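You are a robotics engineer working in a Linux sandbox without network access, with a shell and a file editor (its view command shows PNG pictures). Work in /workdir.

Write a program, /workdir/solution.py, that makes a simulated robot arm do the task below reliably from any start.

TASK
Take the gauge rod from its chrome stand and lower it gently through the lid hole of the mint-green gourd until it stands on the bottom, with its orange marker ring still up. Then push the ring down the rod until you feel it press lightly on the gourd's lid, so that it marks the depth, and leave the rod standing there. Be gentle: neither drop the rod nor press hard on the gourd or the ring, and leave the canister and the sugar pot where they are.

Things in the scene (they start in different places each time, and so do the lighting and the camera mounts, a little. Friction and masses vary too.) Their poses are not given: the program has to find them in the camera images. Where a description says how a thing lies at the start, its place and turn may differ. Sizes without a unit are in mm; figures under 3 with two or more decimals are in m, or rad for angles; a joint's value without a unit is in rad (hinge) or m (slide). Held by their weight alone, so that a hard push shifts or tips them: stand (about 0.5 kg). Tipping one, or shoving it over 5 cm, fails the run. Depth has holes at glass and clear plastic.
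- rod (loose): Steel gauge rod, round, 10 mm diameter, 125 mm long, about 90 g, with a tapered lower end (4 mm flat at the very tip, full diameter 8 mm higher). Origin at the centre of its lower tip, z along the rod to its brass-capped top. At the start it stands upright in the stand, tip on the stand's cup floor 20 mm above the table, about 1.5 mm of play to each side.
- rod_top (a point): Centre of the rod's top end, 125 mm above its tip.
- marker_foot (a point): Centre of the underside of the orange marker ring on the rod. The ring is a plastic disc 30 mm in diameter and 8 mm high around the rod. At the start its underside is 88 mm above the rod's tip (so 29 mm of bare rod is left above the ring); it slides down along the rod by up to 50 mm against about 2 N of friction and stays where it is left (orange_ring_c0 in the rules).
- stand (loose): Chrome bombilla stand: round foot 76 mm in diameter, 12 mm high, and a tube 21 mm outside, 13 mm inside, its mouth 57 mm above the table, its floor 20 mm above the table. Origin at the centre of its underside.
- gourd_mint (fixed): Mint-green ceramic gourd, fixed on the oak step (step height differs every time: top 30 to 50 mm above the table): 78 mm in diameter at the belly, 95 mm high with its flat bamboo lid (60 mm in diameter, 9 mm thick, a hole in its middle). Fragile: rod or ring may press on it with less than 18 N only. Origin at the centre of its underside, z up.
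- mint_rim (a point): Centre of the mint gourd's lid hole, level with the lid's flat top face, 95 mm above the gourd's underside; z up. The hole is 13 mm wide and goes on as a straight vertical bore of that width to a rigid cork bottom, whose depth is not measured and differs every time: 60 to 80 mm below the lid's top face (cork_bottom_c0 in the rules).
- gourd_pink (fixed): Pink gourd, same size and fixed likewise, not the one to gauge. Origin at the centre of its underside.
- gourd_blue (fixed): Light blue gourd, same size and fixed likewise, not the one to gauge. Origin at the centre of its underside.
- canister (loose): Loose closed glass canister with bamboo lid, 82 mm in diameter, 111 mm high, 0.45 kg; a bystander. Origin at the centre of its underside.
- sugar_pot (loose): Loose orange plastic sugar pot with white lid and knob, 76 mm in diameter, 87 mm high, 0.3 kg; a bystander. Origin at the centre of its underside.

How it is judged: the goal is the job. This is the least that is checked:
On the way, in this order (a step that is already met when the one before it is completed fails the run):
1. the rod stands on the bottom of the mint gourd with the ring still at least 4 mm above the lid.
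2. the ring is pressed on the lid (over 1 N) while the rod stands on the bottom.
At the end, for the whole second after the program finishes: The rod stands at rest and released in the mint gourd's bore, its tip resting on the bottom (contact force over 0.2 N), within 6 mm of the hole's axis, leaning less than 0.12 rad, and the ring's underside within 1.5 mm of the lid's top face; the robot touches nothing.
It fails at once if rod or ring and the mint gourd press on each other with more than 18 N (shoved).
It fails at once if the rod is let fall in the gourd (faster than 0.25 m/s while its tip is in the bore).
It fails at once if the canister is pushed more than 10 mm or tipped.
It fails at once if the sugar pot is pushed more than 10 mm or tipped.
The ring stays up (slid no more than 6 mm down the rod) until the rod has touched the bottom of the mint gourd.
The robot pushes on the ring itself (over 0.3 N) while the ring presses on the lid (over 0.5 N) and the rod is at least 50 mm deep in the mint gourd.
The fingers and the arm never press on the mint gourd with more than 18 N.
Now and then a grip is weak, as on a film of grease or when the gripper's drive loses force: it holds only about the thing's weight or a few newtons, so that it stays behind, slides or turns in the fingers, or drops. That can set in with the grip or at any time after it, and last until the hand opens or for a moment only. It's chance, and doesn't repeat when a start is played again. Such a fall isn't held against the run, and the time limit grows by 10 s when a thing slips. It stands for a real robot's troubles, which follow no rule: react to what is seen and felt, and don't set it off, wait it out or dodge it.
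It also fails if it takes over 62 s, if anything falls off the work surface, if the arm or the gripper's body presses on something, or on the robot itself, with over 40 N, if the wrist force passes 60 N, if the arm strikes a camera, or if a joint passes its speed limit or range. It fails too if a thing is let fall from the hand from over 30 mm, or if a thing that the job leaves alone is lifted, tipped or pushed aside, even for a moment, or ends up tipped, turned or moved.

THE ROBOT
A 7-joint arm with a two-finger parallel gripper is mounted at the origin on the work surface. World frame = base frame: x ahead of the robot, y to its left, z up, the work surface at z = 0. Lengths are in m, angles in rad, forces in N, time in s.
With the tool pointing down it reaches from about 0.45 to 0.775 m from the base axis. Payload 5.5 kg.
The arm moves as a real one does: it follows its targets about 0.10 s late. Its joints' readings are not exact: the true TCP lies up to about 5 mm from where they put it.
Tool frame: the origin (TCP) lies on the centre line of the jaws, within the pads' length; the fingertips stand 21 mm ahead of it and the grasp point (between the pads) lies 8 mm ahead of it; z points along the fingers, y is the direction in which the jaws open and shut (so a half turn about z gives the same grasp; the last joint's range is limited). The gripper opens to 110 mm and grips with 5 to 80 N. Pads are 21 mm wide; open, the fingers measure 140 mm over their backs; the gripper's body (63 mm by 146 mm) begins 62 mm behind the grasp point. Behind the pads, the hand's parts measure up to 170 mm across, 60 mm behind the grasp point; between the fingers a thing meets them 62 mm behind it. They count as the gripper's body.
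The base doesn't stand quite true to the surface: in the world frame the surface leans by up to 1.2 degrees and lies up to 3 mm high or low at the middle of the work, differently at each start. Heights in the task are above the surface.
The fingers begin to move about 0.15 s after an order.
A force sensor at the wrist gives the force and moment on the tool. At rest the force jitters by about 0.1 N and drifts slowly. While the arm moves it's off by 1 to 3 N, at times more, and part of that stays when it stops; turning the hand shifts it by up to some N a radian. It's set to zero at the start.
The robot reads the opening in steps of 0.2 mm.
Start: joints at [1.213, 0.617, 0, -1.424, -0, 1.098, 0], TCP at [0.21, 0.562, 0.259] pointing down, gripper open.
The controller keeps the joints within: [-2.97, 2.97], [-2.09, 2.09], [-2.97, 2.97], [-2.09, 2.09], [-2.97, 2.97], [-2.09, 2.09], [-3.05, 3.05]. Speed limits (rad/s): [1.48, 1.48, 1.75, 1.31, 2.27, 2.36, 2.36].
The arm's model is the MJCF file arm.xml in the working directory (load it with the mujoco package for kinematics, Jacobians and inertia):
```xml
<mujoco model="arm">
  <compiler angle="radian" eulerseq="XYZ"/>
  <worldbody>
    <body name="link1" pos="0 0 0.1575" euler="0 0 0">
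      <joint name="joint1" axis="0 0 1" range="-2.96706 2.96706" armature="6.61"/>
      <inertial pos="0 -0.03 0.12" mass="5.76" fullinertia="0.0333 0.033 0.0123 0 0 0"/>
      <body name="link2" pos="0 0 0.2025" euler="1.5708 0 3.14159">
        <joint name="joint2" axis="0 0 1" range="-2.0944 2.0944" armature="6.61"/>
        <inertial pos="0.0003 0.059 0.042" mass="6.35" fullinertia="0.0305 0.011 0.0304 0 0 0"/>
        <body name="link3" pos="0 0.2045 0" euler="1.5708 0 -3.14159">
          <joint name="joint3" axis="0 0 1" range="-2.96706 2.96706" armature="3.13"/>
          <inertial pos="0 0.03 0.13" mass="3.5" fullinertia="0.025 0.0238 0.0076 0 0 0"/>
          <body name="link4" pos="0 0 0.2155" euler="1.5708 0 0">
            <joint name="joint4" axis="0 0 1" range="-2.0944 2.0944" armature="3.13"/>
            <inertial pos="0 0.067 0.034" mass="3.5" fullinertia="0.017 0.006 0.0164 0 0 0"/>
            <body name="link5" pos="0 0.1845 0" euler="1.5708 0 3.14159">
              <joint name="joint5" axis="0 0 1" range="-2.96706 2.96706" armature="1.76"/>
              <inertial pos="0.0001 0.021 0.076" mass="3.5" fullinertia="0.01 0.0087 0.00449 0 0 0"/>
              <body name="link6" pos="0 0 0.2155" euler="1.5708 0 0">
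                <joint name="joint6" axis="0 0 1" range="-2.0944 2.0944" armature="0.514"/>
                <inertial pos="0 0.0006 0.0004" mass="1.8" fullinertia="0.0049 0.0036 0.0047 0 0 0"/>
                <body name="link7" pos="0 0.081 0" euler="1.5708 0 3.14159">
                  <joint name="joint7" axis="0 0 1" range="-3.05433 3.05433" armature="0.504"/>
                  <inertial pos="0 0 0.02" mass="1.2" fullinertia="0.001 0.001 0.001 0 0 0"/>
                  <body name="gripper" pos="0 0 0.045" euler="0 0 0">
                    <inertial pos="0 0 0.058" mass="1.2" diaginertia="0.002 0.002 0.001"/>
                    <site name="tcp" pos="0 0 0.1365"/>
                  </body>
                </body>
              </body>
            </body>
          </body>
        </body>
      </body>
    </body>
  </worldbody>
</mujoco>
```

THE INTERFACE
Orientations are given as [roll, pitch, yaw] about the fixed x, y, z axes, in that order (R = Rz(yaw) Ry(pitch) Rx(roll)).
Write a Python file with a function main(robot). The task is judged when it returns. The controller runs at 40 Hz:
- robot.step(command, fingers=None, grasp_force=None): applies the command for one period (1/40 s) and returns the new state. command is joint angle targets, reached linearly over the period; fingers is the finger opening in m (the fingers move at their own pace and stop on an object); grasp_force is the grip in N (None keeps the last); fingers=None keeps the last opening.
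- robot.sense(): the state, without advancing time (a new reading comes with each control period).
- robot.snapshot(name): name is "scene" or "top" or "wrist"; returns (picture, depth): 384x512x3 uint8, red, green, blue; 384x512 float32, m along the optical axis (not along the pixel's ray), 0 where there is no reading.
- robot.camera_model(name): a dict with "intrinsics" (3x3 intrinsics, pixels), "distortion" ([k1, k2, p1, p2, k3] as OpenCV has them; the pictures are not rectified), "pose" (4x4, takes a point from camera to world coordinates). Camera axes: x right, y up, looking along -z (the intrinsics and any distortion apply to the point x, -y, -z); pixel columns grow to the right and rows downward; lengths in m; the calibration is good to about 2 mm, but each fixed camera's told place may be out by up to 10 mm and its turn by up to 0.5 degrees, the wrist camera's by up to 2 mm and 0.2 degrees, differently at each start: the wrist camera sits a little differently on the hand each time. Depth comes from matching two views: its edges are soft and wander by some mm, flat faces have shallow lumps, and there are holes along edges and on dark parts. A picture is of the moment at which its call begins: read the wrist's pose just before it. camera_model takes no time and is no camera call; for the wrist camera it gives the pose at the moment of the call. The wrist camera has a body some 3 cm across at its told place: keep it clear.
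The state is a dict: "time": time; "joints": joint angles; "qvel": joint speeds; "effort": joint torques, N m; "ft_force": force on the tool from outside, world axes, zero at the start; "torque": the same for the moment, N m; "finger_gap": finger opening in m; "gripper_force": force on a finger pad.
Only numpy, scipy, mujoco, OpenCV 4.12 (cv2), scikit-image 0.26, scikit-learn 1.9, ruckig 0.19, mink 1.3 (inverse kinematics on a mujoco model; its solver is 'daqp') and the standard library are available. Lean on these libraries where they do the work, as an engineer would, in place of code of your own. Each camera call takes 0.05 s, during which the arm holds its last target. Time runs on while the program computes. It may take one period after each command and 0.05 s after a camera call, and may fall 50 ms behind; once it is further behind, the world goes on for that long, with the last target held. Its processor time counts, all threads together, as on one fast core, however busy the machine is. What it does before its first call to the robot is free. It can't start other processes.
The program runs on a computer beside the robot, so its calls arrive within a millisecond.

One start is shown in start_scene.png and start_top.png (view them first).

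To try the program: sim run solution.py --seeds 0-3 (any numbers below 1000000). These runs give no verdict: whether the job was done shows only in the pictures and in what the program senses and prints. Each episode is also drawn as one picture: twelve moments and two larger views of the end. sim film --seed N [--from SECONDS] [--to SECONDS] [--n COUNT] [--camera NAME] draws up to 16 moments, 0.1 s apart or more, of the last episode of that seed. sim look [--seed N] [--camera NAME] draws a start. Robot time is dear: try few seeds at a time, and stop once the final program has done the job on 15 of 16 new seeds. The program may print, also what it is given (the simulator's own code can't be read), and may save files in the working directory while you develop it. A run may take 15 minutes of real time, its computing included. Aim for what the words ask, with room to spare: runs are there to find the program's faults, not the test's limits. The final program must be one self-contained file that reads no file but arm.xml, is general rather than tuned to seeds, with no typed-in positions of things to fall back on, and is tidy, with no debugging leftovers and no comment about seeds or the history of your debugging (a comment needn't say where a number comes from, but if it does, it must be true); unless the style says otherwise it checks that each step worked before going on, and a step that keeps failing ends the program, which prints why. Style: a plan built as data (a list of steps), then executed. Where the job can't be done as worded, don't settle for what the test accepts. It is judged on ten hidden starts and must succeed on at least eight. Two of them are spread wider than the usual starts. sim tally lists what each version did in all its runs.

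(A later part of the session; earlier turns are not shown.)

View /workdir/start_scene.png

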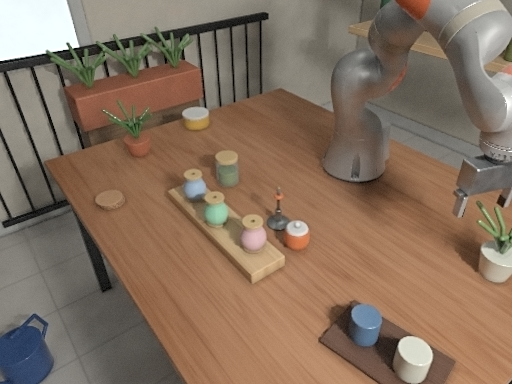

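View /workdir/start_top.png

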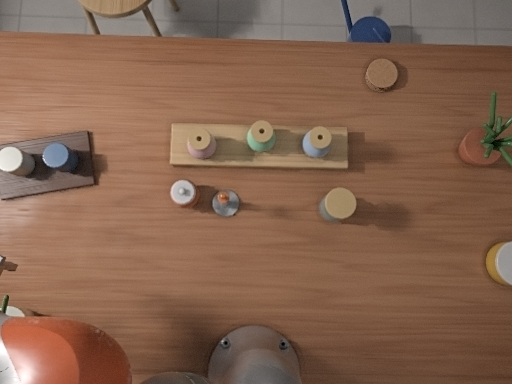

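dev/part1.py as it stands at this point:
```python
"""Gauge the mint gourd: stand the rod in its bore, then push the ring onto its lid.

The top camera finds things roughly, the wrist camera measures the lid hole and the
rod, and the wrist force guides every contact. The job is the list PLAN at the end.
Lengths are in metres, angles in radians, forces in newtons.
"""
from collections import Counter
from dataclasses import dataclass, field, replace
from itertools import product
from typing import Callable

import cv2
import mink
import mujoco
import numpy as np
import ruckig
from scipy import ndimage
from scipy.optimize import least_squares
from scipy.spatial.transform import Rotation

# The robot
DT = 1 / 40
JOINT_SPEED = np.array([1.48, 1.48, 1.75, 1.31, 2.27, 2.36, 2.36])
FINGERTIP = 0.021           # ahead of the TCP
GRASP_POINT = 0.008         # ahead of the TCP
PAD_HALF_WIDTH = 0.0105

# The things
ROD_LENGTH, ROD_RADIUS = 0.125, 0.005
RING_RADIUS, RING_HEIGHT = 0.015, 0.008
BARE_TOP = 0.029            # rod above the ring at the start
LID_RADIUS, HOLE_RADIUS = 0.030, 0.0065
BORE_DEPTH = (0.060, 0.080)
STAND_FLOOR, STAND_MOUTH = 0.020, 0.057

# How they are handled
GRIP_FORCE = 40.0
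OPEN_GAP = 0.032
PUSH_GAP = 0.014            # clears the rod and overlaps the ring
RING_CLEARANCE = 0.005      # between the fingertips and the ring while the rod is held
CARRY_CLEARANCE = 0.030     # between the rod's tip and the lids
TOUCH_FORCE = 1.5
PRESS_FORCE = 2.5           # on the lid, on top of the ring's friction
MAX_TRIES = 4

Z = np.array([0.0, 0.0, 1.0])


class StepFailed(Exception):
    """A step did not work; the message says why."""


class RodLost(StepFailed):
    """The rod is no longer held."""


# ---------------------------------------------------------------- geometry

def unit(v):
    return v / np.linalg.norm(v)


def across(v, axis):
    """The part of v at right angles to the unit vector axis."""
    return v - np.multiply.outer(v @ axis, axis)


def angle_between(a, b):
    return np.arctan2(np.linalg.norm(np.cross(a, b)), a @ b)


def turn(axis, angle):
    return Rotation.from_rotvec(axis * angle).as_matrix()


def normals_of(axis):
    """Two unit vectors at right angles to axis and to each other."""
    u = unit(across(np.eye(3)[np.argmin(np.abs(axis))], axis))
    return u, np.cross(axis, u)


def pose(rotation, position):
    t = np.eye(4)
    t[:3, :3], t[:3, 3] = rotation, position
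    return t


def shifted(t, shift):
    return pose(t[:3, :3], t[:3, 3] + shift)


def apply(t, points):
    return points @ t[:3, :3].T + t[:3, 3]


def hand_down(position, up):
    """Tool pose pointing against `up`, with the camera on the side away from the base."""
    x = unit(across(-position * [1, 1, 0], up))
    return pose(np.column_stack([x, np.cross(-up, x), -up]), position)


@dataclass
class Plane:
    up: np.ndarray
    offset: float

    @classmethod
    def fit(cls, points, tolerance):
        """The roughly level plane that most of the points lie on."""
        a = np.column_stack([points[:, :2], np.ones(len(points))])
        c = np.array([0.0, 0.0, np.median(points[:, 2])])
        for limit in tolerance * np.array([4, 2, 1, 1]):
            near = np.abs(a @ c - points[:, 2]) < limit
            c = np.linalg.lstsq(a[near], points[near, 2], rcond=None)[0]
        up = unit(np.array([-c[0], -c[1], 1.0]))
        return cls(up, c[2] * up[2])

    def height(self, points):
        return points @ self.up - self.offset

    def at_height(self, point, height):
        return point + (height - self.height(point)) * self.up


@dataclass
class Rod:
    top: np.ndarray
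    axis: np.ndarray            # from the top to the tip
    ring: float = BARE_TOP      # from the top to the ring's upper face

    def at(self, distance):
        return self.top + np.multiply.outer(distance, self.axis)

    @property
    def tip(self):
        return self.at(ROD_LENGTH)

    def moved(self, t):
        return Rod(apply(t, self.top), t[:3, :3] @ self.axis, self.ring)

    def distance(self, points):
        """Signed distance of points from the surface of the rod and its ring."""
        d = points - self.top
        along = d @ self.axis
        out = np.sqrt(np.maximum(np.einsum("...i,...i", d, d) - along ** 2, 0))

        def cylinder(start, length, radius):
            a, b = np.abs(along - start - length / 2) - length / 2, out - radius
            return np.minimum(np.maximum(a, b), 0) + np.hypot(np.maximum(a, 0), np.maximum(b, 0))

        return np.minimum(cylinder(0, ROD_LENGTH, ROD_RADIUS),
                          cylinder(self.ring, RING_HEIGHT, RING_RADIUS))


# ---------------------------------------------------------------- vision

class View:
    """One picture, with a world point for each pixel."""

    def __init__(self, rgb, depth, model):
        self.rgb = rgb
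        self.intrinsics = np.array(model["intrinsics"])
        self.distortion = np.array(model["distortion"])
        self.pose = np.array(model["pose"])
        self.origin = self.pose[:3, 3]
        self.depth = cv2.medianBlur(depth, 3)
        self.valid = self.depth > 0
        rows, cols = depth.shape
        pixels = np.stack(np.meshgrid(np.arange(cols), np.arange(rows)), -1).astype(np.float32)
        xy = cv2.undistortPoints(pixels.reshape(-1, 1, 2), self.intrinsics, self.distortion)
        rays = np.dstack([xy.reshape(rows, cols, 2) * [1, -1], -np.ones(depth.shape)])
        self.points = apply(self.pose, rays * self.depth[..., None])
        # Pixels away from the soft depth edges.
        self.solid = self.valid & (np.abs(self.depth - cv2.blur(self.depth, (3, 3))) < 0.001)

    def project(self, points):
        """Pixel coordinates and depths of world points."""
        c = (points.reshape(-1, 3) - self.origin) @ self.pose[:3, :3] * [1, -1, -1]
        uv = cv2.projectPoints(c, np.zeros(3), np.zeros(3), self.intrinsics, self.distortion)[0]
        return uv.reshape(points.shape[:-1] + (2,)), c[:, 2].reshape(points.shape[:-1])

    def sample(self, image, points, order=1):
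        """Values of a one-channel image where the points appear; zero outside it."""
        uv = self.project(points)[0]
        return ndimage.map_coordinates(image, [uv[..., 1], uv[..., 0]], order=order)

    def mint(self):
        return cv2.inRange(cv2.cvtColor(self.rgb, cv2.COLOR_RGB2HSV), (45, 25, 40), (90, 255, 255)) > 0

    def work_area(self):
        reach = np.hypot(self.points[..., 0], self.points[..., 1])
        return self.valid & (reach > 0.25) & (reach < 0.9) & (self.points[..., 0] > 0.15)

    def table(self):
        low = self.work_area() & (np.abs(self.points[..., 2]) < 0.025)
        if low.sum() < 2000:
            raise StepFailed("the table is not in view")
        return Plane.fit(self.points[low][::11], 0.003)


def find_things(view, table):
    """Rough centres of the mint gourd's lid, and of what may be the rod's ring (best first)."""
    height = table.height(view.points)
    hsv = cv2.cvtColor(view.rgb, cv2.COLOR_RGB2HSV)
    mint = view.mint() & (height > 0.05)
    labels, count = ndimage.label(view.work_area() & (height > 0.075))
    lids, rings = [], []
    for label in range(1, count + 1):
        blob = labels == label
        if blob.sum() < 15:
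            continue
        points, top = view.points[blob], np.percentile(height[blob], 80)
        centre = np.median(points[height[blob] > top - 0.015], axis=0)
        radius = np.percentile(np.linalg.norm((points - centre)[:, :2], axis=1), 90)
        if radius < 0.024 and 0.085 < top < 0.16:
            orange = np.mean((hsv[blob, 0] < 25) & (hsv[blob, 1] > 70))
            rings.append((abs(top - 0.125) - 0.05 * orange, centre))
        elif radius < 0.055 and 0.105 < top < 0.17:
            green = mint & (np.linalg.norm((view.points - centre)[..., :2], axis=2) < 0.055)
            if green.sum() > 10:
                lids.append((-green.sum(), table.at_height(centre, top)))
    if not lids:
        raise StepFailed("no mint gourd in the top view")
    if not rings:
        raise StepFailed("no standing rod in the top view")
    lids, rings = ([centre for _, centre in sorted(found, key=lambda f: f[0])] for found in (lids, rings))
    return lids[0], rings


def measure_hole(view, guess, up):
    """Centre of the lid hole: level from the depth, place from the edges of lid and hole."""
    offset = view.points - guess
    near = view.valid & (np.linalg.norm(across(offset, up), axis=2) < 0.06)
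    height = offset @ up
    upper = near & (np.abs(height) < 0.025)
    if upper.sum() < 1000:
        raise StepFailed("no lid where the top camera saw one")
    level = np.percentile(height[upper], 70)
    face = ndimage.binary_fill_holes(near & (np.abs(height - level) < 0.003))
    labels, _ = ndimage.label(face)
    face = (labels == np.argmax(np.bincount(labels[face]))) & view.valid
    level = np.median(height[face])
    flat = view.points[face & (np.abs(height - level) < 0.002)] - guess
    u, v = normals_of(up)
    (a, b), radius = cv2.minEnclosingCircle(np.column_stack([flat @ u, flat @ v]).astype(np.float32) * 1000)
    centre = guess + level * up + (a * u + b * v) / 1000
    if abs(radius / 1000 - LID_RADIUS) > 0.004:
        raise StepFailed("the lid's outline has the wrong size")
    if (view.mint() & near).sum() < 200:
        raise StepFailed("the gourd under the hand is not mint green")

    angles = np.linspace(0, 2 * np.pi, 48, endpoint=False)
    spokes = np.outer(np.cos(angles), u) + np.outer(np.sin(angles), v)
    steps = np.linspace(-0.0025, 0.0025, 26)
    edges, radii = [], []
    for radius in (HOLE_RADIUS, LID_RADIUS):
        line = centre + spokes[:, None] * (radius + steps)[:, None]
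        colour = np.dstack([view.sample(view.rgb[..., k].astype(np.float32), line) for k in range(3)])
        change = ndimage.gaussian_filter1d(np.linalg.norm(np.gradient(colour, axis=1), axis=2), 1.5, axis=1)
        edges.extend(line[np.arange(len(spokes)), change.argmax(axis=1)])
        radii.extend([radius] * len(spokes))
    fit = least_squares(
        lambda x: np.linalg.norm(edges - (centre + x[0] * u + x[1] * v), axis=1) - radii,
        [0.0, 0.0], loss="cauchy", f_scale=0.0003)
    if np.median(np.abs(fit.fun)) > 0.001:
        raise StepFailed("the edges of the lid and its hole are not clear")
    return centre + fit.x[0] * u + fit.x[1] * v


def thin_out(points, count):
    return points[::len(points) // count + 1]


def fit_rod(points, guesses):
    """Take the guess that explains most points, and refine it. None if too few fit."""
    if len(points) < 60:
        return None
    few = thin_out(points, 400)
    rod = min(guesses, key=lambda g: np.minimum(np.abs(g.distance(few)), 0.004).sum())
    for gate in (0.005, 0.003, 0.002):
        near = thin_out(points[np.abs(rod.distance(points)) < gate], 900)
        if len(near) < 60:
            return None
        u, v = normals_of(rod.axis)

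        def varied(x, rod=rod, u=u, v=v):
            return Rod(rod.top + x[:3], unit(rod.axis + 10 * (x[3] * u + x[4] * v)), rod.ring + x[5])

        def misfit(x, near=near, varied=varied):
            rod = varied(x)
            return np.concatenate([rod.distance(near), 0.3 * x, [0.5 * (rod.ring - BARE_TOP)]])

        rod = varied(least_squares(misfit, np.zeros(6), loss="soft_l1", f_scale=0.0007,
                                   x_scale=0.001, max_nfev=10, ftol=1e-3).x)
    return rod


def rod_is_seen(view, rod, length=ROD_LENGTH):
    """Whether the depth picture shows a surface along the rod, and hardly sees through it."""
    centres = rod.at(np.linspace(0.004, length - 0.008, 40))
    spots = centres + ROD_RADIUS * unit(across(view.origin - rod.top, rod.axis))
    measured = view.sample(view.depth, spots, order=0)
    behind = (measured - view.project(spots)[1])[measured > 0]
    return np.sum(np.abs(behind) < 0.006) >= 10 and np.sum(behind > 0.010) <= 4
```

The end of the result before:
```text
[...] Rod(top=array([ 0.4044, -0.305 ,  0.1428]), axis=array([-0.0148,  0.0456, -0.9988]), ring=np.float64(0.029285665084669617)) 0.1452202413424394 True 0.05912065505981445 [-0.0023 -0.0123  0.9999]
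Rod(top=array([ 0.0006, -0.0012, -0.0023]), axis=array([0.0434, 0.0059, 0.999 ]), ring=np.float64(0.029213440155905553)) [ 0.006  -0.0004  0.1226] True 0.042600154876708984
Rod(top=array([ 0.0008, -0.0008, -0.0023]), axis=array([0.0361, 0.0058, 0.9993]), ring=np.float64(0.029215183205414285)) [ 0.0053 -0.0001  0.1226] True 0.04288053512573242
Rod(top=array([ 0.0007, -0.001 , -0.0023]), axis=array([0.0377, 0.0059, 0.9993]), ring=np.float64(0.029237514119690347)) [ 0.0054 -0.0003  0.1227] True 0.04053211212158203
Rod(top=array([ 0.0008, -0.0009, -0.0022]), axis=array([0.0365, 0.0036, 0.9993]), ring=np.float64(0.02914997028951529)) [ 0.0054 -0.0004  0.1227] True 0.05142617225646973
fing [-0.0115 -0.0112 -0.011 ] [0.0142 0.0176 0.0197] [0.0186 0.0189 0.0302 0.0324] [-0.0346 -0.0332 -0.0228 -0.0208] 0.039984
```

```bash
cd /workdir; python - <<'E'
s=open('dev/part1.py').read()
s=s.replace("(45, 25, 40), (90, 255, 255)","(56, 25, 40), (92, 255, 255)")
s=s.replace("""            if green.sum() > 10:
""","""            flat = np.sum(np.abs(height[blob] - top) < 0.012) > 150
            bamboo = np.median(hsv[blob & (height > top - 0.008), 0]) < 35
            if green.sum() > 10 and flat and bamboo:
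""")
s=s.replace("""    level = np.percentile(height[upper], 70)
""","""    counts, levels = np.histogram(height[upper], bins=25)
    level = levels[counts.argmax():][:2].mean()
""")
open('dev/part1.py','w').write(s)
E
cat > dev/part2.py <<'E'


# ---------------------------------------------------------------- the arm

def profile(distance, speed, acceleration):
    """Jerk-limited samples, one per period, from zero to distance."""
    n = len(distance)
    request, trajectory = ruckig.InputParameter(n), ruckig.Trajectory(n)
    request.current_position, request.target_position = [0.0] * n, list(distance)
    request.max_velocity = list(speed)
    request.max_acceleration, request.max_jerk = [acceleration] * n, [8 * acceleration] * n
    request.synchronization = ruckig.Synchronization.Phase
    ruckig.Ruckig(n).calculate(request, trajectory)
    times = np.arange(1, int(trajectory.duration / DT) + 2) * DT
    return np.array([trajectory.at_time(min(t, trajectory.duration))[0] for t in times])


class Arm:
    """Motion, grip and touch. `target` is the TCP pose last commanded."""

    def __init__(self, robot):
        self.robot = robot
        model = mujoco.MjModel.from_xml_path("arm.xml")
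        self.config = mink.Configuration(model)
        self.task = mink.FrameTask("tcp", "site", position_cost=1.0, orientation_cost=0.3)
        self.limits = [mink.ConfigurationLimit(model, min_distance_from_limits=0.04)]
        self.state = robot.sense()
        self.q = np.array(self.state["joints"])
        self.target = self.fk(self.q)
        self.zero = np.zeros(3)
        self.holding = False
        self.lost_at = None

    def fk(self, q):
        self.config.update(q)
        return self.config.get_transform_frame_to_world("tcp", "site").as_matrix()

    def ik(self, goal, q):
        self.config.update(q)
        self.task.set_target(mink.SE3.from_matrix(goal))
        for _ in range(40):
            if np.linalg.norm(self.task.compute_error(self.config)) < 2e-6:
                return self.config.q
            v = mink.solve_ik(self.config, [self.task], 1.0, "daqp", damping=1e-5, limits=self.limits)
            self.config.integrate_inplace(v / max(1.0, np.abs(v).max() / 0.4), 1.0)
        raise StepFailed(f"{goal[:3, 3].round(3)} is out of reach")

    @property
    def tcp(self):
        return self.fk(self.state["joints"])

    @property
    def force(self):
        return self.state["ft_force"] - self.zero

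    def step(self, **hand):
        self.state = self.robot.step(self.q, **hand)
        if self.holding and self.state["finger_gap"] < ROD_RADIUS:
            self.holding, self.lost_at = False, self.tcp[:3, 3]

    def wait(self, seconds):
        for _ in range(round(seconds / DT)):
            self.step()

    def check_hold(self):
        if not self.holding:
            raise RodLost("the rod slipped out of the fingers")

    def look(self, camera="wrist"):
        model = self.robot.camera_model(camera)
        return View(*self.robot.snapshot(camera), model)

    def fingers(self, gap, force=None):
        """Order a finger opening and wait until the fingers have stopped."""
        self.holding = False
        self.step(fingers=gap, grasp_force=force)
        self.wait(0.2)
        for _ in range(40):
            before = self.state["finger_gap"]
            self.wait(2 * DT)
            if abs(self.state["finger_gap"] - before) < 0.0003:
                return

    def servo(self, goal):
        """One period toward a nearby pose, or more if the joints' speed limits ask for it."""
        start, change = self.q, self.ik(goal, self.q) - self.q
        periods = int(np.max(np.abs(change) / (0.8 * JOINT_SPEED * DT))) + 1
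        for k in range(periods):
            self.q = start + change * (k + 1) / periods
            self.step()
        self.target = goal

    def swing(self, q):
        """Move in joint space."""
        start = self.q
        for change in profile(q - start, 0.7 * JOINT_SPEED, 3.0):
            self.q = start + change
            self.step()
        self.target = self.fk(q)

    def line(self, goal, speed=0.3, acceleration=1.0):
        """Move the TCP straight to a pose."""
        start = self.target
        shift = goal[:3, 3] - start[:3, 3]
        rotation = Rotation.from_matrix(goal[:3, :3] @ start[:3, :3].T).as_rotvec()
        length = max(np.linalg.norm(shift), 0.25 * np.linalg.norm(rotation), 1e-5)
        for s in profile([length], [speed], acceleration)[:, 0] / length:
            self.servo(pose(turn(rotation, s) @ start[:3, :3], start[:3, 3] + s * shift))

    def rise_to(self, z):
        if self.target[2, 3] < z - 0.001:
            self.line(shifted(self.target, (z - self.target[2, 3]) * Z))

    def mean_force(self, seconds):
        readings = []
        for _ in range(round(seconds / DT)):
            self.step()
            readings.append(self.force)
        return np.mean(readings, axis=0)

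    def tare(self):
        self.zero = self.zero + self.mean_force(0.2)

    def give_way(self, direction):
        """The sideways shift for one period that eases the force across a direction."""
        side = across(self.force, direction)
        size = np.linalg.norm(side)
        return side / max(size, 1e-6) * np.clip(0.0012 * (size - 0.5), 0, 0.005) * DT

    def feel(self, direction, distance, speed, limit, compliant=False):
        """Advance until the force against the motion passes limit; True if it did."""
        if distance <= 0:
            return False
        was_holding, recent = self.holding, [0.0, 0.0]
        strides = np.diff(profile([distance], [speed], 0.15)[:, 0], prepend=0)
        for stride in [*strides, 0, 0, 0, 0]:
            aside = self.give_way(direction) if compliant else 0
            self.servo(shifted(self.target, stride * direction + aside))
            if was_holding:
                self.check_hold()
            recent = [recent[1], -self.force @ direction]
            if np.mean(recent) > limit:
                lead = (self.target - self.tcp)[:3, 3] @ direction
                self.servo(shifted(self.target, -0.7 * lead * direction))
                return True
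        return False

    def press(self, direction, force, seconds, compliant=False):
        """Regulate the force against a surface for a while; returns the force reached."""
        for _ in range(round(seconds / DT)):
            speed = np.clip(0.0002 * (force + self.force @ direction), -0.002, 0.001)
            aside = self.give_way(direction) if compliant else 0
            self.servo(shifted(self.target, speed * DT * direction + aside))
        return -self.mean_force(0.1) @ direction
E
cat > dev/part3.py <<'E'


# ---------------------------------------------------------------- the job

@dataclass
class Job:
    """What is known so far."""
    arm: Arm
    table: Plane = None
    hole: np.ndarray = None     # centre of the mint gourd's lid hole
    rod_sightings: list = field(default_factory=list)
    stand: np.ndarray = None    # centre of the stand's mouth
    rod: Rod = None             # in the world, while it is not held
    held: Rod = None            # in the tool frame, while it is held

    @property
    def up(self):
        return self.table.up

    @property
    def travel_height(self):
        """TCP height at which a hanging rod clears the lids."""
        return self.hole[2] + ROD_LENGTH + CARRY_CLEARANCE

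    def say(self, text):
        print(f"{self.arm.state['time']:5.1f} s  {text}")

    def depth_of(self, point):
        """How far a point is below the lid's top face."""
        return (self.hole - point) @ self.up

    def tip_depth(self):
        return self.depth_of(apply(self.arm.target, self.held.tip))

    def pose_for_tip(self, height):
        """The tool pose that holds the rod upright, its tip at a height above the hole."""
        tool = self.arm.target[:3, :3]
        rotation = Rotation.align_vectors(-self.up, tool @ self.held.axis)[0].as_matrix() @ tool
        return pose(rotation, self.hole + height * self.up - rotation @ self.held.tip)


def see_standing_rod(view, mouth, up, depths, spread, tool):
    """The rod standing in a hole near `mouth`, its tip at one of the depths; or None."""
    offset = view.points[view.solid] - mouth
    points = mouth + offset[(np.linalg.norm(across(offset, up), axis=1) < spread + 0.025)
                            & (offset @ up > 0.004) & (offset @ up < ROD_LENGTH - min(depths) + 0.008)]
    in_tool = apply(np.linalg.inv(tool), points)
    points = points[(in_tool[:, 2] > FINGERTIP + 0.002) | (np.abs(in_tool[:, 1]) < OPEN_GAP / 2 - 0.004)]
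    u, v = normals_of(up)
    grid = np.arange(-spread, spread + 0.001, 0.004)
    rod = fit_rod(points, [Rod(mouth + a * u + b * v + (ROD_LENGTH - depth) * up, -up, ring)
                           for a, b, depth, ring in product(grid, grid, depths, [BARE_TOP])])
    if rod and angle_between(rod.axis, -up) < 0.2 and rod_is_seen(view, rod, ROD_LENGTH - max(depths)):
        return rod
    return None


def see_held_rod(job):
    """Measure how the rod sits in the fingers. Returns the picture."""
    arm, before = job.arm, job.held
    arm.wait(0.15)
    arm.check_hold()
    tool, view = arm.tcp, arm.look()
    points = view.points[view.solid]
    for mouth in (job.hole, job.stand):
        points = points[((points - mouth) @ job.up > 0.004) | (np.linalg.norm(points - mouth, axis=1) > 0.06)]
    points = apply(np.linalg.inv(tool), points)
    fingers = ((points[:, 2] < FINGERTIP + 0.002) & (np.abs(points[:, 0]) < PAD_HALF_WIDTH + 0.004)
               & (np.abs(points[:, 1] - before.top[1]) > 0.003))
    points = points[~fingers & (np.abs(points[:, 1]) < 0.02) & (points[:, 2] > -0.02)
                    & (np.linalg.norm(points, axis=1) < ROD_LENGTH + FINGERTIP)]
    pivot = before.at((GRASP_POINT * Z - before.top) @ before.axis)
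    hanging = unit(-job.up @ tool[:3, :3] * [1, 0, 1])
    swing = np.arctan2(hanging[0], hanging[2]) - np.arctan2(before.axis[0], before.axis[2])
    guesses = []
    for angle, slide in product(np.arange(min(swing, 0) - 0.3, max(swing, 0) + 0.31, 0.04),
                                np.arange(-0.008, 0.025, 0.004)):
        rotation = turn(np.array([0, 1, 0]), angle)
        guesses.append(replace(before, top=before.at(slide)).moved(pose(rotation, pivot - rotation @ pivot)))
    rod = fit_rod(points, [before, *guesses])
    arm.step()
    arm.check_hold()
    if not rod or not rod_is_seen(view, rod.moved(tool)):
        raise StepFailed("the rod is not seen in the fingers")
    job.held = rod
    job.say(f"DBG held {rod.top.round(4)} {rod.axis.round(3)} ring {rod.ring:.4f}")
    if np.linalg.norm(rod.tip - before.tip) > 0.004:
        job.say(f"the rod's tip has moved {1000 * np.linalg.norm(rod.tip - before.tip):.0f} mm in the hand")
    return view


def see_rod_in_gourd(job, view, tool):
    depths = np.arange(BORE_DEPTH[0] - 0.004, BORE_DEPTH[1] + 0.005, 0.004)
    return see_standing_rod(view, job.hole, job.up, depths, 0.004, tool)


def survey(job):
    """Find the table, the mint gourd and the rod from above."""
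    view = job.arm.look("top")
    job.table = view.table()
    job.hole, job.rod_sightings = find_things(view, job.table)


def inspect_gourd(job):
    """Measure the lid hole and the table's lean with the wrist camera."""
    arm = job.arm
    arm.step(fingers=OPEN_GAP)
    arm.rise_to(job.travel_height + 0.02)
    arm.swing(arm.ik(hand_down(job.hole + (ROD_LENGTH + CARRY_CLEARANCE) * job.up, job.up), arm.q))
    arm.wait(0.2)
    view = arm.look()
    job.table = view.table()
    job.hole = measure_hole(view, job.hole, job.up)


def inspect_stand(job):
    """Measure the rod in its stand with the wrist camera."""
    arm = job.arm
    for sighting in job.rod_sightings[:3]:
        arm.line(hand_down(job.table.at_height(sighting, 0.21), job.up))
        arm.wait(0.2)
        tool, view = arm.tcp, arm.look()
        table = view.table()
        job.rod = see_standing_rod(view, table.at_height(sighting, STAND_MOUTH), table.up,
                                   [STAND_MOUTH - STAND_FLOOR], 0.028, tool)
        if job.rod:
            job.stand = job.rod.at(ROD_LENGTH - STAND_MOUTH + STAND_FLOOR)
            job.say(f"DBG rod {job.rod} lean {angle_between(job.rod.axis,-job.up):.3f}")
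            return
    raise StepFailed("no rod where the top camera saw one")


def close_on_rod(job):
    arm = job.arm
    arm.fingers(0.0, GRIP_FORCE)
    if abs(arm.state["finger_gap"] - 2 * ROD_RADIUS) > 0.003:
        raise RodLost(f"the fingers closed to {1000 * arm.state['finger_gap']:.1f} mm, not on the rod")
    arm.holding = True
    job.held = job.rod.moved(np.linalg.inv(arm.tcp))


def grasp(job):
    """Grip the bare top of the standing rod, short of the ring."""
    arm, rod = job.arm, job.rod
    goal = hand_down(rod.at(rod.ring - RING_CLEARANCE - FINGERTIP), -rod.axis)
    arm.line(shifted(goal, -0.032 * rod.axis))
    arm.line(goal, speed=0.08)
    arm.wait(0.1)
    close_on_rod(job)


def lift(job):
    """Draw the rod out of the stand, making sure on the way that it comes along."""
    arm, start = job.arm, job.arm.target
    see_held_rod(job)
    gripped = job.held
    out = -start[:3, :3] @ gripped.axis
    arm.line(shifted(start, 0.022 * out), speed=0.06, acceleration=0.4)
    see_held_rod(job)
    slide = (job.held.top - gripped.top) @ gripped.axis
    if slide > 0.003:
        arm.feel(-out, 0.022 - slide, 0.02, 3.0, compliant=True)
        raise RodLost("the rod slid in the fingers, so it is left in the stand")
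    arm.line(shifted(arm.target, (job.travel_height - arm.target[2, 3]) * out), speed=0.2, acceleration=0.7)
    arm.check_hold()


def carry(job):
    """Bring the rod over the hole."""
    above = job.hole + (ROD_LENGTH + CARRY_CLEARANCE) * job.up
    job.arm.line(hand_down(above, job.up), acceleration=0.7)
    job.arm.check_hold()


def aim(job):
    """Stand the rod upright with its tip just over the hole, by sight."""
    arm = job.arm
    if job.tip_depth() > -0.012:
        arm.line(shifted(arm.target, (job.tip_depth() + 0.015) * job.up), speed=0.04, acceleration=0.3)
    job.hole = measure_hole(see_held_rod(job), job.hole, job.up)
    for _ in range(4):
        arm.line(job.pose_for_tip(0.007), speed=0.08, acceleration=0.5)
        see_held_rod(job)
        rod = job.held.moved(arm.target)
        if (np.linalg.norm(across(rod.tip - job.hole, job.up)) < 0.0015
                and angle_between(rod.axis, -job.up) < 0.025):
            return
    raise StepFailed("the rod keeps moving in the fingers")


def insert(job):
    """Lower the rod through the hole, giving way sideways, until it is felt on the bottom."""
    arm, down = job.arm, -job.up

    def lower(depth, speed):
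        """True if the rod comes to rest on something before its tip is that deep."""
        for _ in range(6):
            if not arm.feel(down, depth - job.tip_depth(), speed, TOUCH_FORCE, compliant=True):
                return False
            if arm.press(down, TOUCH_FORCE, 0.4, compliant=True) > 0.6:
                return True
            speed = min(speed, 0.005)
        raise StepFailed("the rod keeps catching in the bore")

    arm.tare()
    stopped = lower(0.003, 0.008) or lower(0.036, 0.02)
    if not stopped:
        see_held_rod(job)
        stopped = lower(BORE_DEPTH[0] - 0.004, 0.02) or lower(BORE_DEPTH[1] + 0.008, 0.005)
    if not stopped:
        raise StepFailed("no bottom was felt")
    see_held_rod(job)
    if job.tip_depth() < BORE_DEPTH[0] - 0.004:
        raise StepFailed(f"the rod stopped {1000 * job.tip_depth():.0f} mm deep, short of the bottom")
    job.say(f"the rod stands on the bottom, {1000 * job.tip_depth():.1f} mm deep")


def release(job):
    """Let go of the rod and see that it stands in the gourd."""
    arm = job.arm
    arm.fingers(OPEN_GAP)
    arm.wait(0.2)
    tool = arm.tcp
    job.rod = see_rod_in_gourd(job, arm.look(), tool)
    if not job.rod:
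        raise RodLost("the released rod is not seen in the gourd")


def push_ring(job):
    """Straddle the rod and push the ring down with the fingertips until the lid resists."""
    arm, rod, down = job.arm, job.rod, -job.up
    ring_top = rod.at(rod.ring)
    gap = -job.depth_of(ring_top) - RING_HEIGHT
    job.say(f"DBG ring {1000 * gap:.1f} mm above the lid, depth {job.depth_of(rod.tip):.4f} lean {angle_between(rod.axis, down):.3f}")
    arm.line(hand_down(ring_top + (FINGERTIP + 0.003) * job.up, job.up), speed=0.05, acceleration=0.4)
    arm.fingers(PUSH_GAP, 10.0)
    arm.tare()

    def above_lid():
        """Height of the ring's underside over the lid, with the fingertips on the ring."""
        return -job.depth_of(arm.target[:3, 3]) - FINGERTIP - RING_HEIGHT

    if arm.feel(down, above_lid() - 0.005, 0.01, 7.0):
        raise StepFailed("the ring is stuck above the lid")
    sliding = []
    while above_lid() > 0.0025:
        arm.servo(shifted(arm.target, 0.003 * DT * down))
        sliding.append(arm.force @ job.up)
    friction = np.clip(np.median(sliding[len(sliding) // 2:]), 1.5, 4.0) if sliding else 2.0
    if not arm.feel(down, above_lid() + 0.005, 0.002, friction + 0.7 * PRESS_FORCE):
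        raise StepFailed("the lid was not felt under the ring")
    pressed = arm.press(down, friction + PRESS_FORCE, 0.6) - friction
    job.say(f"DBG friction {friction:.2f} above {above_lid():.4f}")
    if pressed < 1.5:
        raise StepFailed("the ring does not bear on the lid")
    job.say(f"the ring presses on the lid with {pressed:.1f} N")


def withdraw(job):
    """Take the hand off the ring and away from the rod, and check the result by sight."""
    arm = job.arm
    arm.line(shifted(arm.target, 0.003 * job.up), speed=0.01, acceleration=0.1)
    arm.fingers(OPEN_GAP)
    arm.line(shifted(arm.target, 0.07 * job.up), speed=0.15)
    arm.wait(0.2)
    view = arm.look()
    offset = view.points[view.solid] - job.hole
    out, height = np.linalg.norm(across(offset, job.up), axis=1), offset @ job.up
    ring = height[(out > 0.008) & (out < 0.013) & (height > 0.004) & (height < 0.04)]
    lid = height[(out > 0.02) & (out < 0.027) & (np.abs(height) < 0.004)]
    if min(len(ring), len(lid)) < 50:
        raise StepFailed("the ring is not seen on the lid")
    gap = np.median(ring) - np.median(lid) - RING_HEIGHT
    if gap > 0.0012:
        raise StepFailed(f"the ring is still {1000 * gap:.1f} mm above the lid")
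    job.say(f"the ring lies on the lid (gap seen: {1000 * gap:.1f} mm)")


def find_rod(job):
    """After a slip: open the hand, see where the rod is, and name the step that follows."""
    arm = job.arm
    arm.fingers(OPEN_GAP)
    arm.rise_to(job.travel_height)
    arm.wait(0.3)
    tool, view = arm.tcp, arm.look()
    job.rod = see_rod_in_gourd(job, view, tool)
    if job.rod:
        return "push ring"
    job.rod = see_standing_rod(view, job.stand, job.up, [STAND_MOUTH - STAND_FLOOR], 0.012, tool)
    if job.rod:
        return "grasp"
    arm.look("top")
    raise StepFailed("the rod is not to be seen")


@dataclass(frozen=True)
class Step:
    name: str
    action: Callable        # may return the name of the next step
    then: str               # the next step otherwise; None ends the job
    on_failure: str


PLAN = [
    Step("survey", survey, then="inspect gourd", on_failure="survey"),
    Step("inspect gourd", inspect_gourd, then="inspect stand", on_failure="inspect gourd"),
    Step("inspect stand", inspect_stand, then="grasp", on_failure="inspect stand"),
    Step("grasp", grasp, then="lift", on_failure="find rod"),
    Step("lift", lift, then="carry", on_failure="lift"),
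    Step("carry", carry, then="aim", on_failure="carry"),
    Step("aim", aim, then="insert", on_failure="aim"),
    Step("insert", insert, then="release", on_failure="aim"),
    Step("release", release, then="push ring", on_failure="find rod"),
    Step("push ring", push_ring, then="withdraw", on_failure="find rod"),
    Step("withdraw", withdraw, then=None, on_failure="find rod"),
    Step("find rod", find_rod, then=None, on_failure="find rod"),
]


def execute(plan, job):
    steps, failures = {step.name: step for step in plan}, Counter()
    name = plan[0].name
    while name:
        step = steps[name]
        job.say(name)
        try:
            name = step.action(job) or step.then
        except StepFailed as failure:
            job.say(f"{name} failed: {failure}")
            failures[name] += 1
            if failures[name] == MAX_TRIES:
                job.say(f"giving up: '{name}' failed {MAX_TRIES} times")
                return
            name = "find rod" if isinstance(failure, RodLost) else step.on_failure
    job.say("done")


def main(robot):
    execute(PLAN, Job(Arm(robot)))
E
cat > dev/build.sh <<'E'
cd /workdir
cat dev/part1.py dev/part2.py dev/part3.py > dev/full.py
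grep -v DBG dev/full.py > solution.py
( cat dev/full.py dev/rec.py; cat <<'X'
_main=main
def main(robot):
    r=Rec(robot)
    try: _main(r)
    finally: r.save('r')
X
) > dev/logged.py
E
sh dev/build.sh; sim run dev/logged.py --seeds 0-3
```

```text
seed 0: ran (28.8 s)
  peaks (forces smoothed over 0.04 s; joint_speed as a share of its limit): {'wrist_N': 5.57, 'joint_speed': 0.74}
  printed:
      0.0 s  survey
      0.0 s  inspect gourd
      2.2 s  inspect stand
      3.9 s  DBG rod Rod(top=array([0.41594983, 0.22307252, 0.15371857]), axis=array([ 0.03498585,  0.00954129, -0.99934226]), ring=np.float64(0.02938004919679625)) lean 0.036
      3.9 s  grasp
      5.5 s  lift
      5.7 s  DBG held [-0.0004 -0.0009 -0.0034] [ 0.004 -0.006  1.   ] ring 0.0293
      6.6 s  DBG held [-0.0003 -0.0015 -0.0034] [-0.     0.005  1.   ] ring 0.0293
      7.6 s  carry
      9.1 s  aim
      9.3 s  DBG held [-0.0004 -0.0016 -0.0032] [0.    0.005 1.   ] ring 0.0292
     10.2 s  DBG held [-0.0004 -0.0015 -0.0033] [0.004 0.003 1.   ] ring 0.0292
     10.2 s  insert
     14.1 s  DBG held [-0.0005 -0.0017 -0.0032] [0.004 0.008 1.   ] ring 0.0292
     19.1 s  DBG held [-0.0009 -0.0017 -0.0034] [0.028 0.009 1.   ] ring 0.0291
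     19.1 s  the rod stands on the bottom, 69.5 mm deep
     19.1 s  release
     19.8 s  push ring
     19.8 s  DBG ring 18.4 mm above the lid, depth 0.0693 lean 0.052
     25.6 s  DBG friction 2.11 above 0.0000
     25.6 s  the ring presses on the lid with 2.2 N
     25.6 s  withdraw
     27.4 s  the ring lies on the lid (gap seen: 0.9 mm)
     27.4 s  done
    saved dev/r_216436666.pkl
seed 1: ran (28.52 s)
  peaks (forces smoothed over 0.04 s; joint_speed as a share of its limit): {'wrist_N': 5.52, 'joint_speed': 0.7}
  printed:
      0.0 s  survey
      0.0 s  inspect gourd
      2.2 s  inspect stand
      4.0 s  DBG rod Rod(top=array([ 0.48779444, -0.26769371,  0.14897456]), axis=array([-0.01498955, -0.03626149, -0.99922991]), ring=np.float64(0.029167117249457274)) lean 0.033
      4.0 s  grasp
      5.7 s  lift
      5.9 s  DBG held [-0.0004  0.0004 -0.0033] [ 0.007 -0.003  1.   ] ring 0.0293
      6.8 s  DBG held [-0.0004  0.0005 -0.0033] [ 0.005 -0.004  1.   ] ring 0.0293
      7.8 s  carry
      9.4 s  aim
      9.6 s  DBG held [-0.0003  0.0005 -0.0033] [ 0.004 -0.002  1.   ] ring 0.0292
     10.5 s  DBG held [-0.0003  0.0003 -0.0033] [0.004 0.002 1.   ] ring 0.0293
     10.5 s  insert
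     14.4 s  DBG held [-0.0004  0.0006 -0.0032] [ 0.007 -0.003  1.   ] ring 0.0291
     17.9 s  DBG held [-0.0006  0.0006 -0.0032] [ 0.02  -0.005  1.   ] ring 0.0290
     17.9 s  the rod stands on the bottom, 62.0 mm deep
     17.9 s  release
     18.6 s  push ring
     18.6 s  DBG ring 26.1 mm above the lid, depth 0.0617 lean 0.027
     25.3 s  DBG friction 2.12 above -0.0003
     25.3 s  the ring presses on the lid with 1.7 N
     25.3 s  withdraw
     27.2 s  the ring lies on the lid (gap seen: 0.7 mm)
     27.2 s  done
    saved dev/r_216437937.pkl
seed 2: ran (29.6 s, 0.05 s of it while the program computed)
  peaks (forces smoothed over 0.04 s; joint_speed as a share of its limit): {'wrist_N': 5.55, 'joint_speed': 0.7}
  printed:
      0.0 s  survey
      0.0 s  inspect gourd
      2.3 s  inspect stand
      4.6 s  DBG rod Rod(top=array([ 0.40456846, -0.30509885,  0.14254912]), axis=array([-0.01749438,  0.03841006, -0.99910891]), ring=np.float64(0.029270748503705094)) lean 0.037
      4.6 s  grasp
      6.2 s  lift
      6.5 s  DBG held [ 0.0001 -0.0009 -0.0035] [0.004 0.002 1.   ] ring 0.0292
      7.3 s  DBG held [ 0.0002 -0.0013 -0.0035] [0.001 0.009 1.   ] ring 0.0293
      8.4 s  carry
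     10.7 s  aim
     10.9 s  DBG held [ 0.0002 -0.0014 -0.0035] [-0.002  0.009  1.   ] ring 0.0292
     11.7 s  DBG held [ 0.0002 -0.0013 -0.0035] [-0.     0.006  1.   ] ring 0.0292
     11.7 s  insert
     15.7 s  DBG held [ 0.0001 -0.0012 -0.0034] [0.002 0.003 1.   ] ring 0.0292
     20.2 s  DBG held [-0.0001 -0.0013 -0.0035] [0.016 0.01  1.   ] ring 0.0290
     20.2 s  the rod stands on the bottom, 67.0 mm deep
     20.2 s  release
     20.8 s  push ring
     20.8 s  DBG ring 20.9 mm above the lid, depth 0.0668 lean 0.033
     26.4 s  DBG friction 2.18 above 0.0009
     26.4 s  the ring presses on the lid with 2.3 N
     26.4 s  withdraw
     28.2 s  the ring lies on the lid (gap seen: 0.7 mm)
     28.2 s  done
    saved dev/r_216436930.pkl
seed 3: ran (29.4 s)
  peaks (forces smoothed over 0.04 s; joint_speed as a share of its limit): {'wrist_N': 5.53, 'joint_speed': 0.7}
  printed:
      0.0 s  survey
      0.0 s  inspect gourd
      2.6 s  inspect stand
      4.2 s  DBG rod Rod(top=array([0.43648412, 0.03743689, 0.14561611]), axis=array([ 0.04770788, -0.00440368, -0.99885162]), ring=np.float64(0.029013772444347937)) lean 0.031
      4.2 s  grasp
      5.8 s  lift
      6.0 s  DBG held [-0.0004 -0.0006 -0.003 ] [ 0.001 -0.     1.   ] ring 0.0291
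      6.9 s  DBG held [-0.0004 -0.0004 -0.003 ] [ 0.001 -0.004  1.   ] ring 0.0291
      8.0 s  carry
      9.5 s  aim
      9.7 s  DBG held [-0.0004 -0.0006 -0.0029] [ 0.    -0.002  1.   ] ring 0.0291
     10.6 s  DBG held [-0.0004 -0.0007 -0.0031] [ 0.003 -0.001  1.   ] ring 0.0292
     10.6 s  insert
     14.6 s  DBG held [-0.0004 -0.0007 -0.003 ] [ 0.003 -0.003  1.   ] ring 0.0291
     19.2 s  DBG held [-0.0007 -0.0006 -0.003 ] [ 0.016 -0.004  1.   ] ring 0.0290
     19.2 s  the rod stands on the bottom, 67.8 mm deep
     19.2 s  release
     19.8 s  push ring
     19.8 s  DBG ring 20.2 mm above the lid, depth 0.0676 lean 0.014
     26.2 s  DBG friction 1.85 above -0.0008
     26.2 s  the ring presses on the lid with 2.3 N
     26.2 s  withdraw
     28.1 s  the ring lies on the lid (gap seen: 0.8 mm)
     28.1 s  done
    saved dev/r_216435687.pkl
seed 0 drawn, picture: /workdir/pics/film_7_0.png
seed 1 drawn, picture: /workdir/pics/film_7_1.png
seed 2 drawn, picture: /workdir/pics/film_7_2.png
seed 3 drawn, picture: /workdir/pics/film_7_3.png
4 run
```

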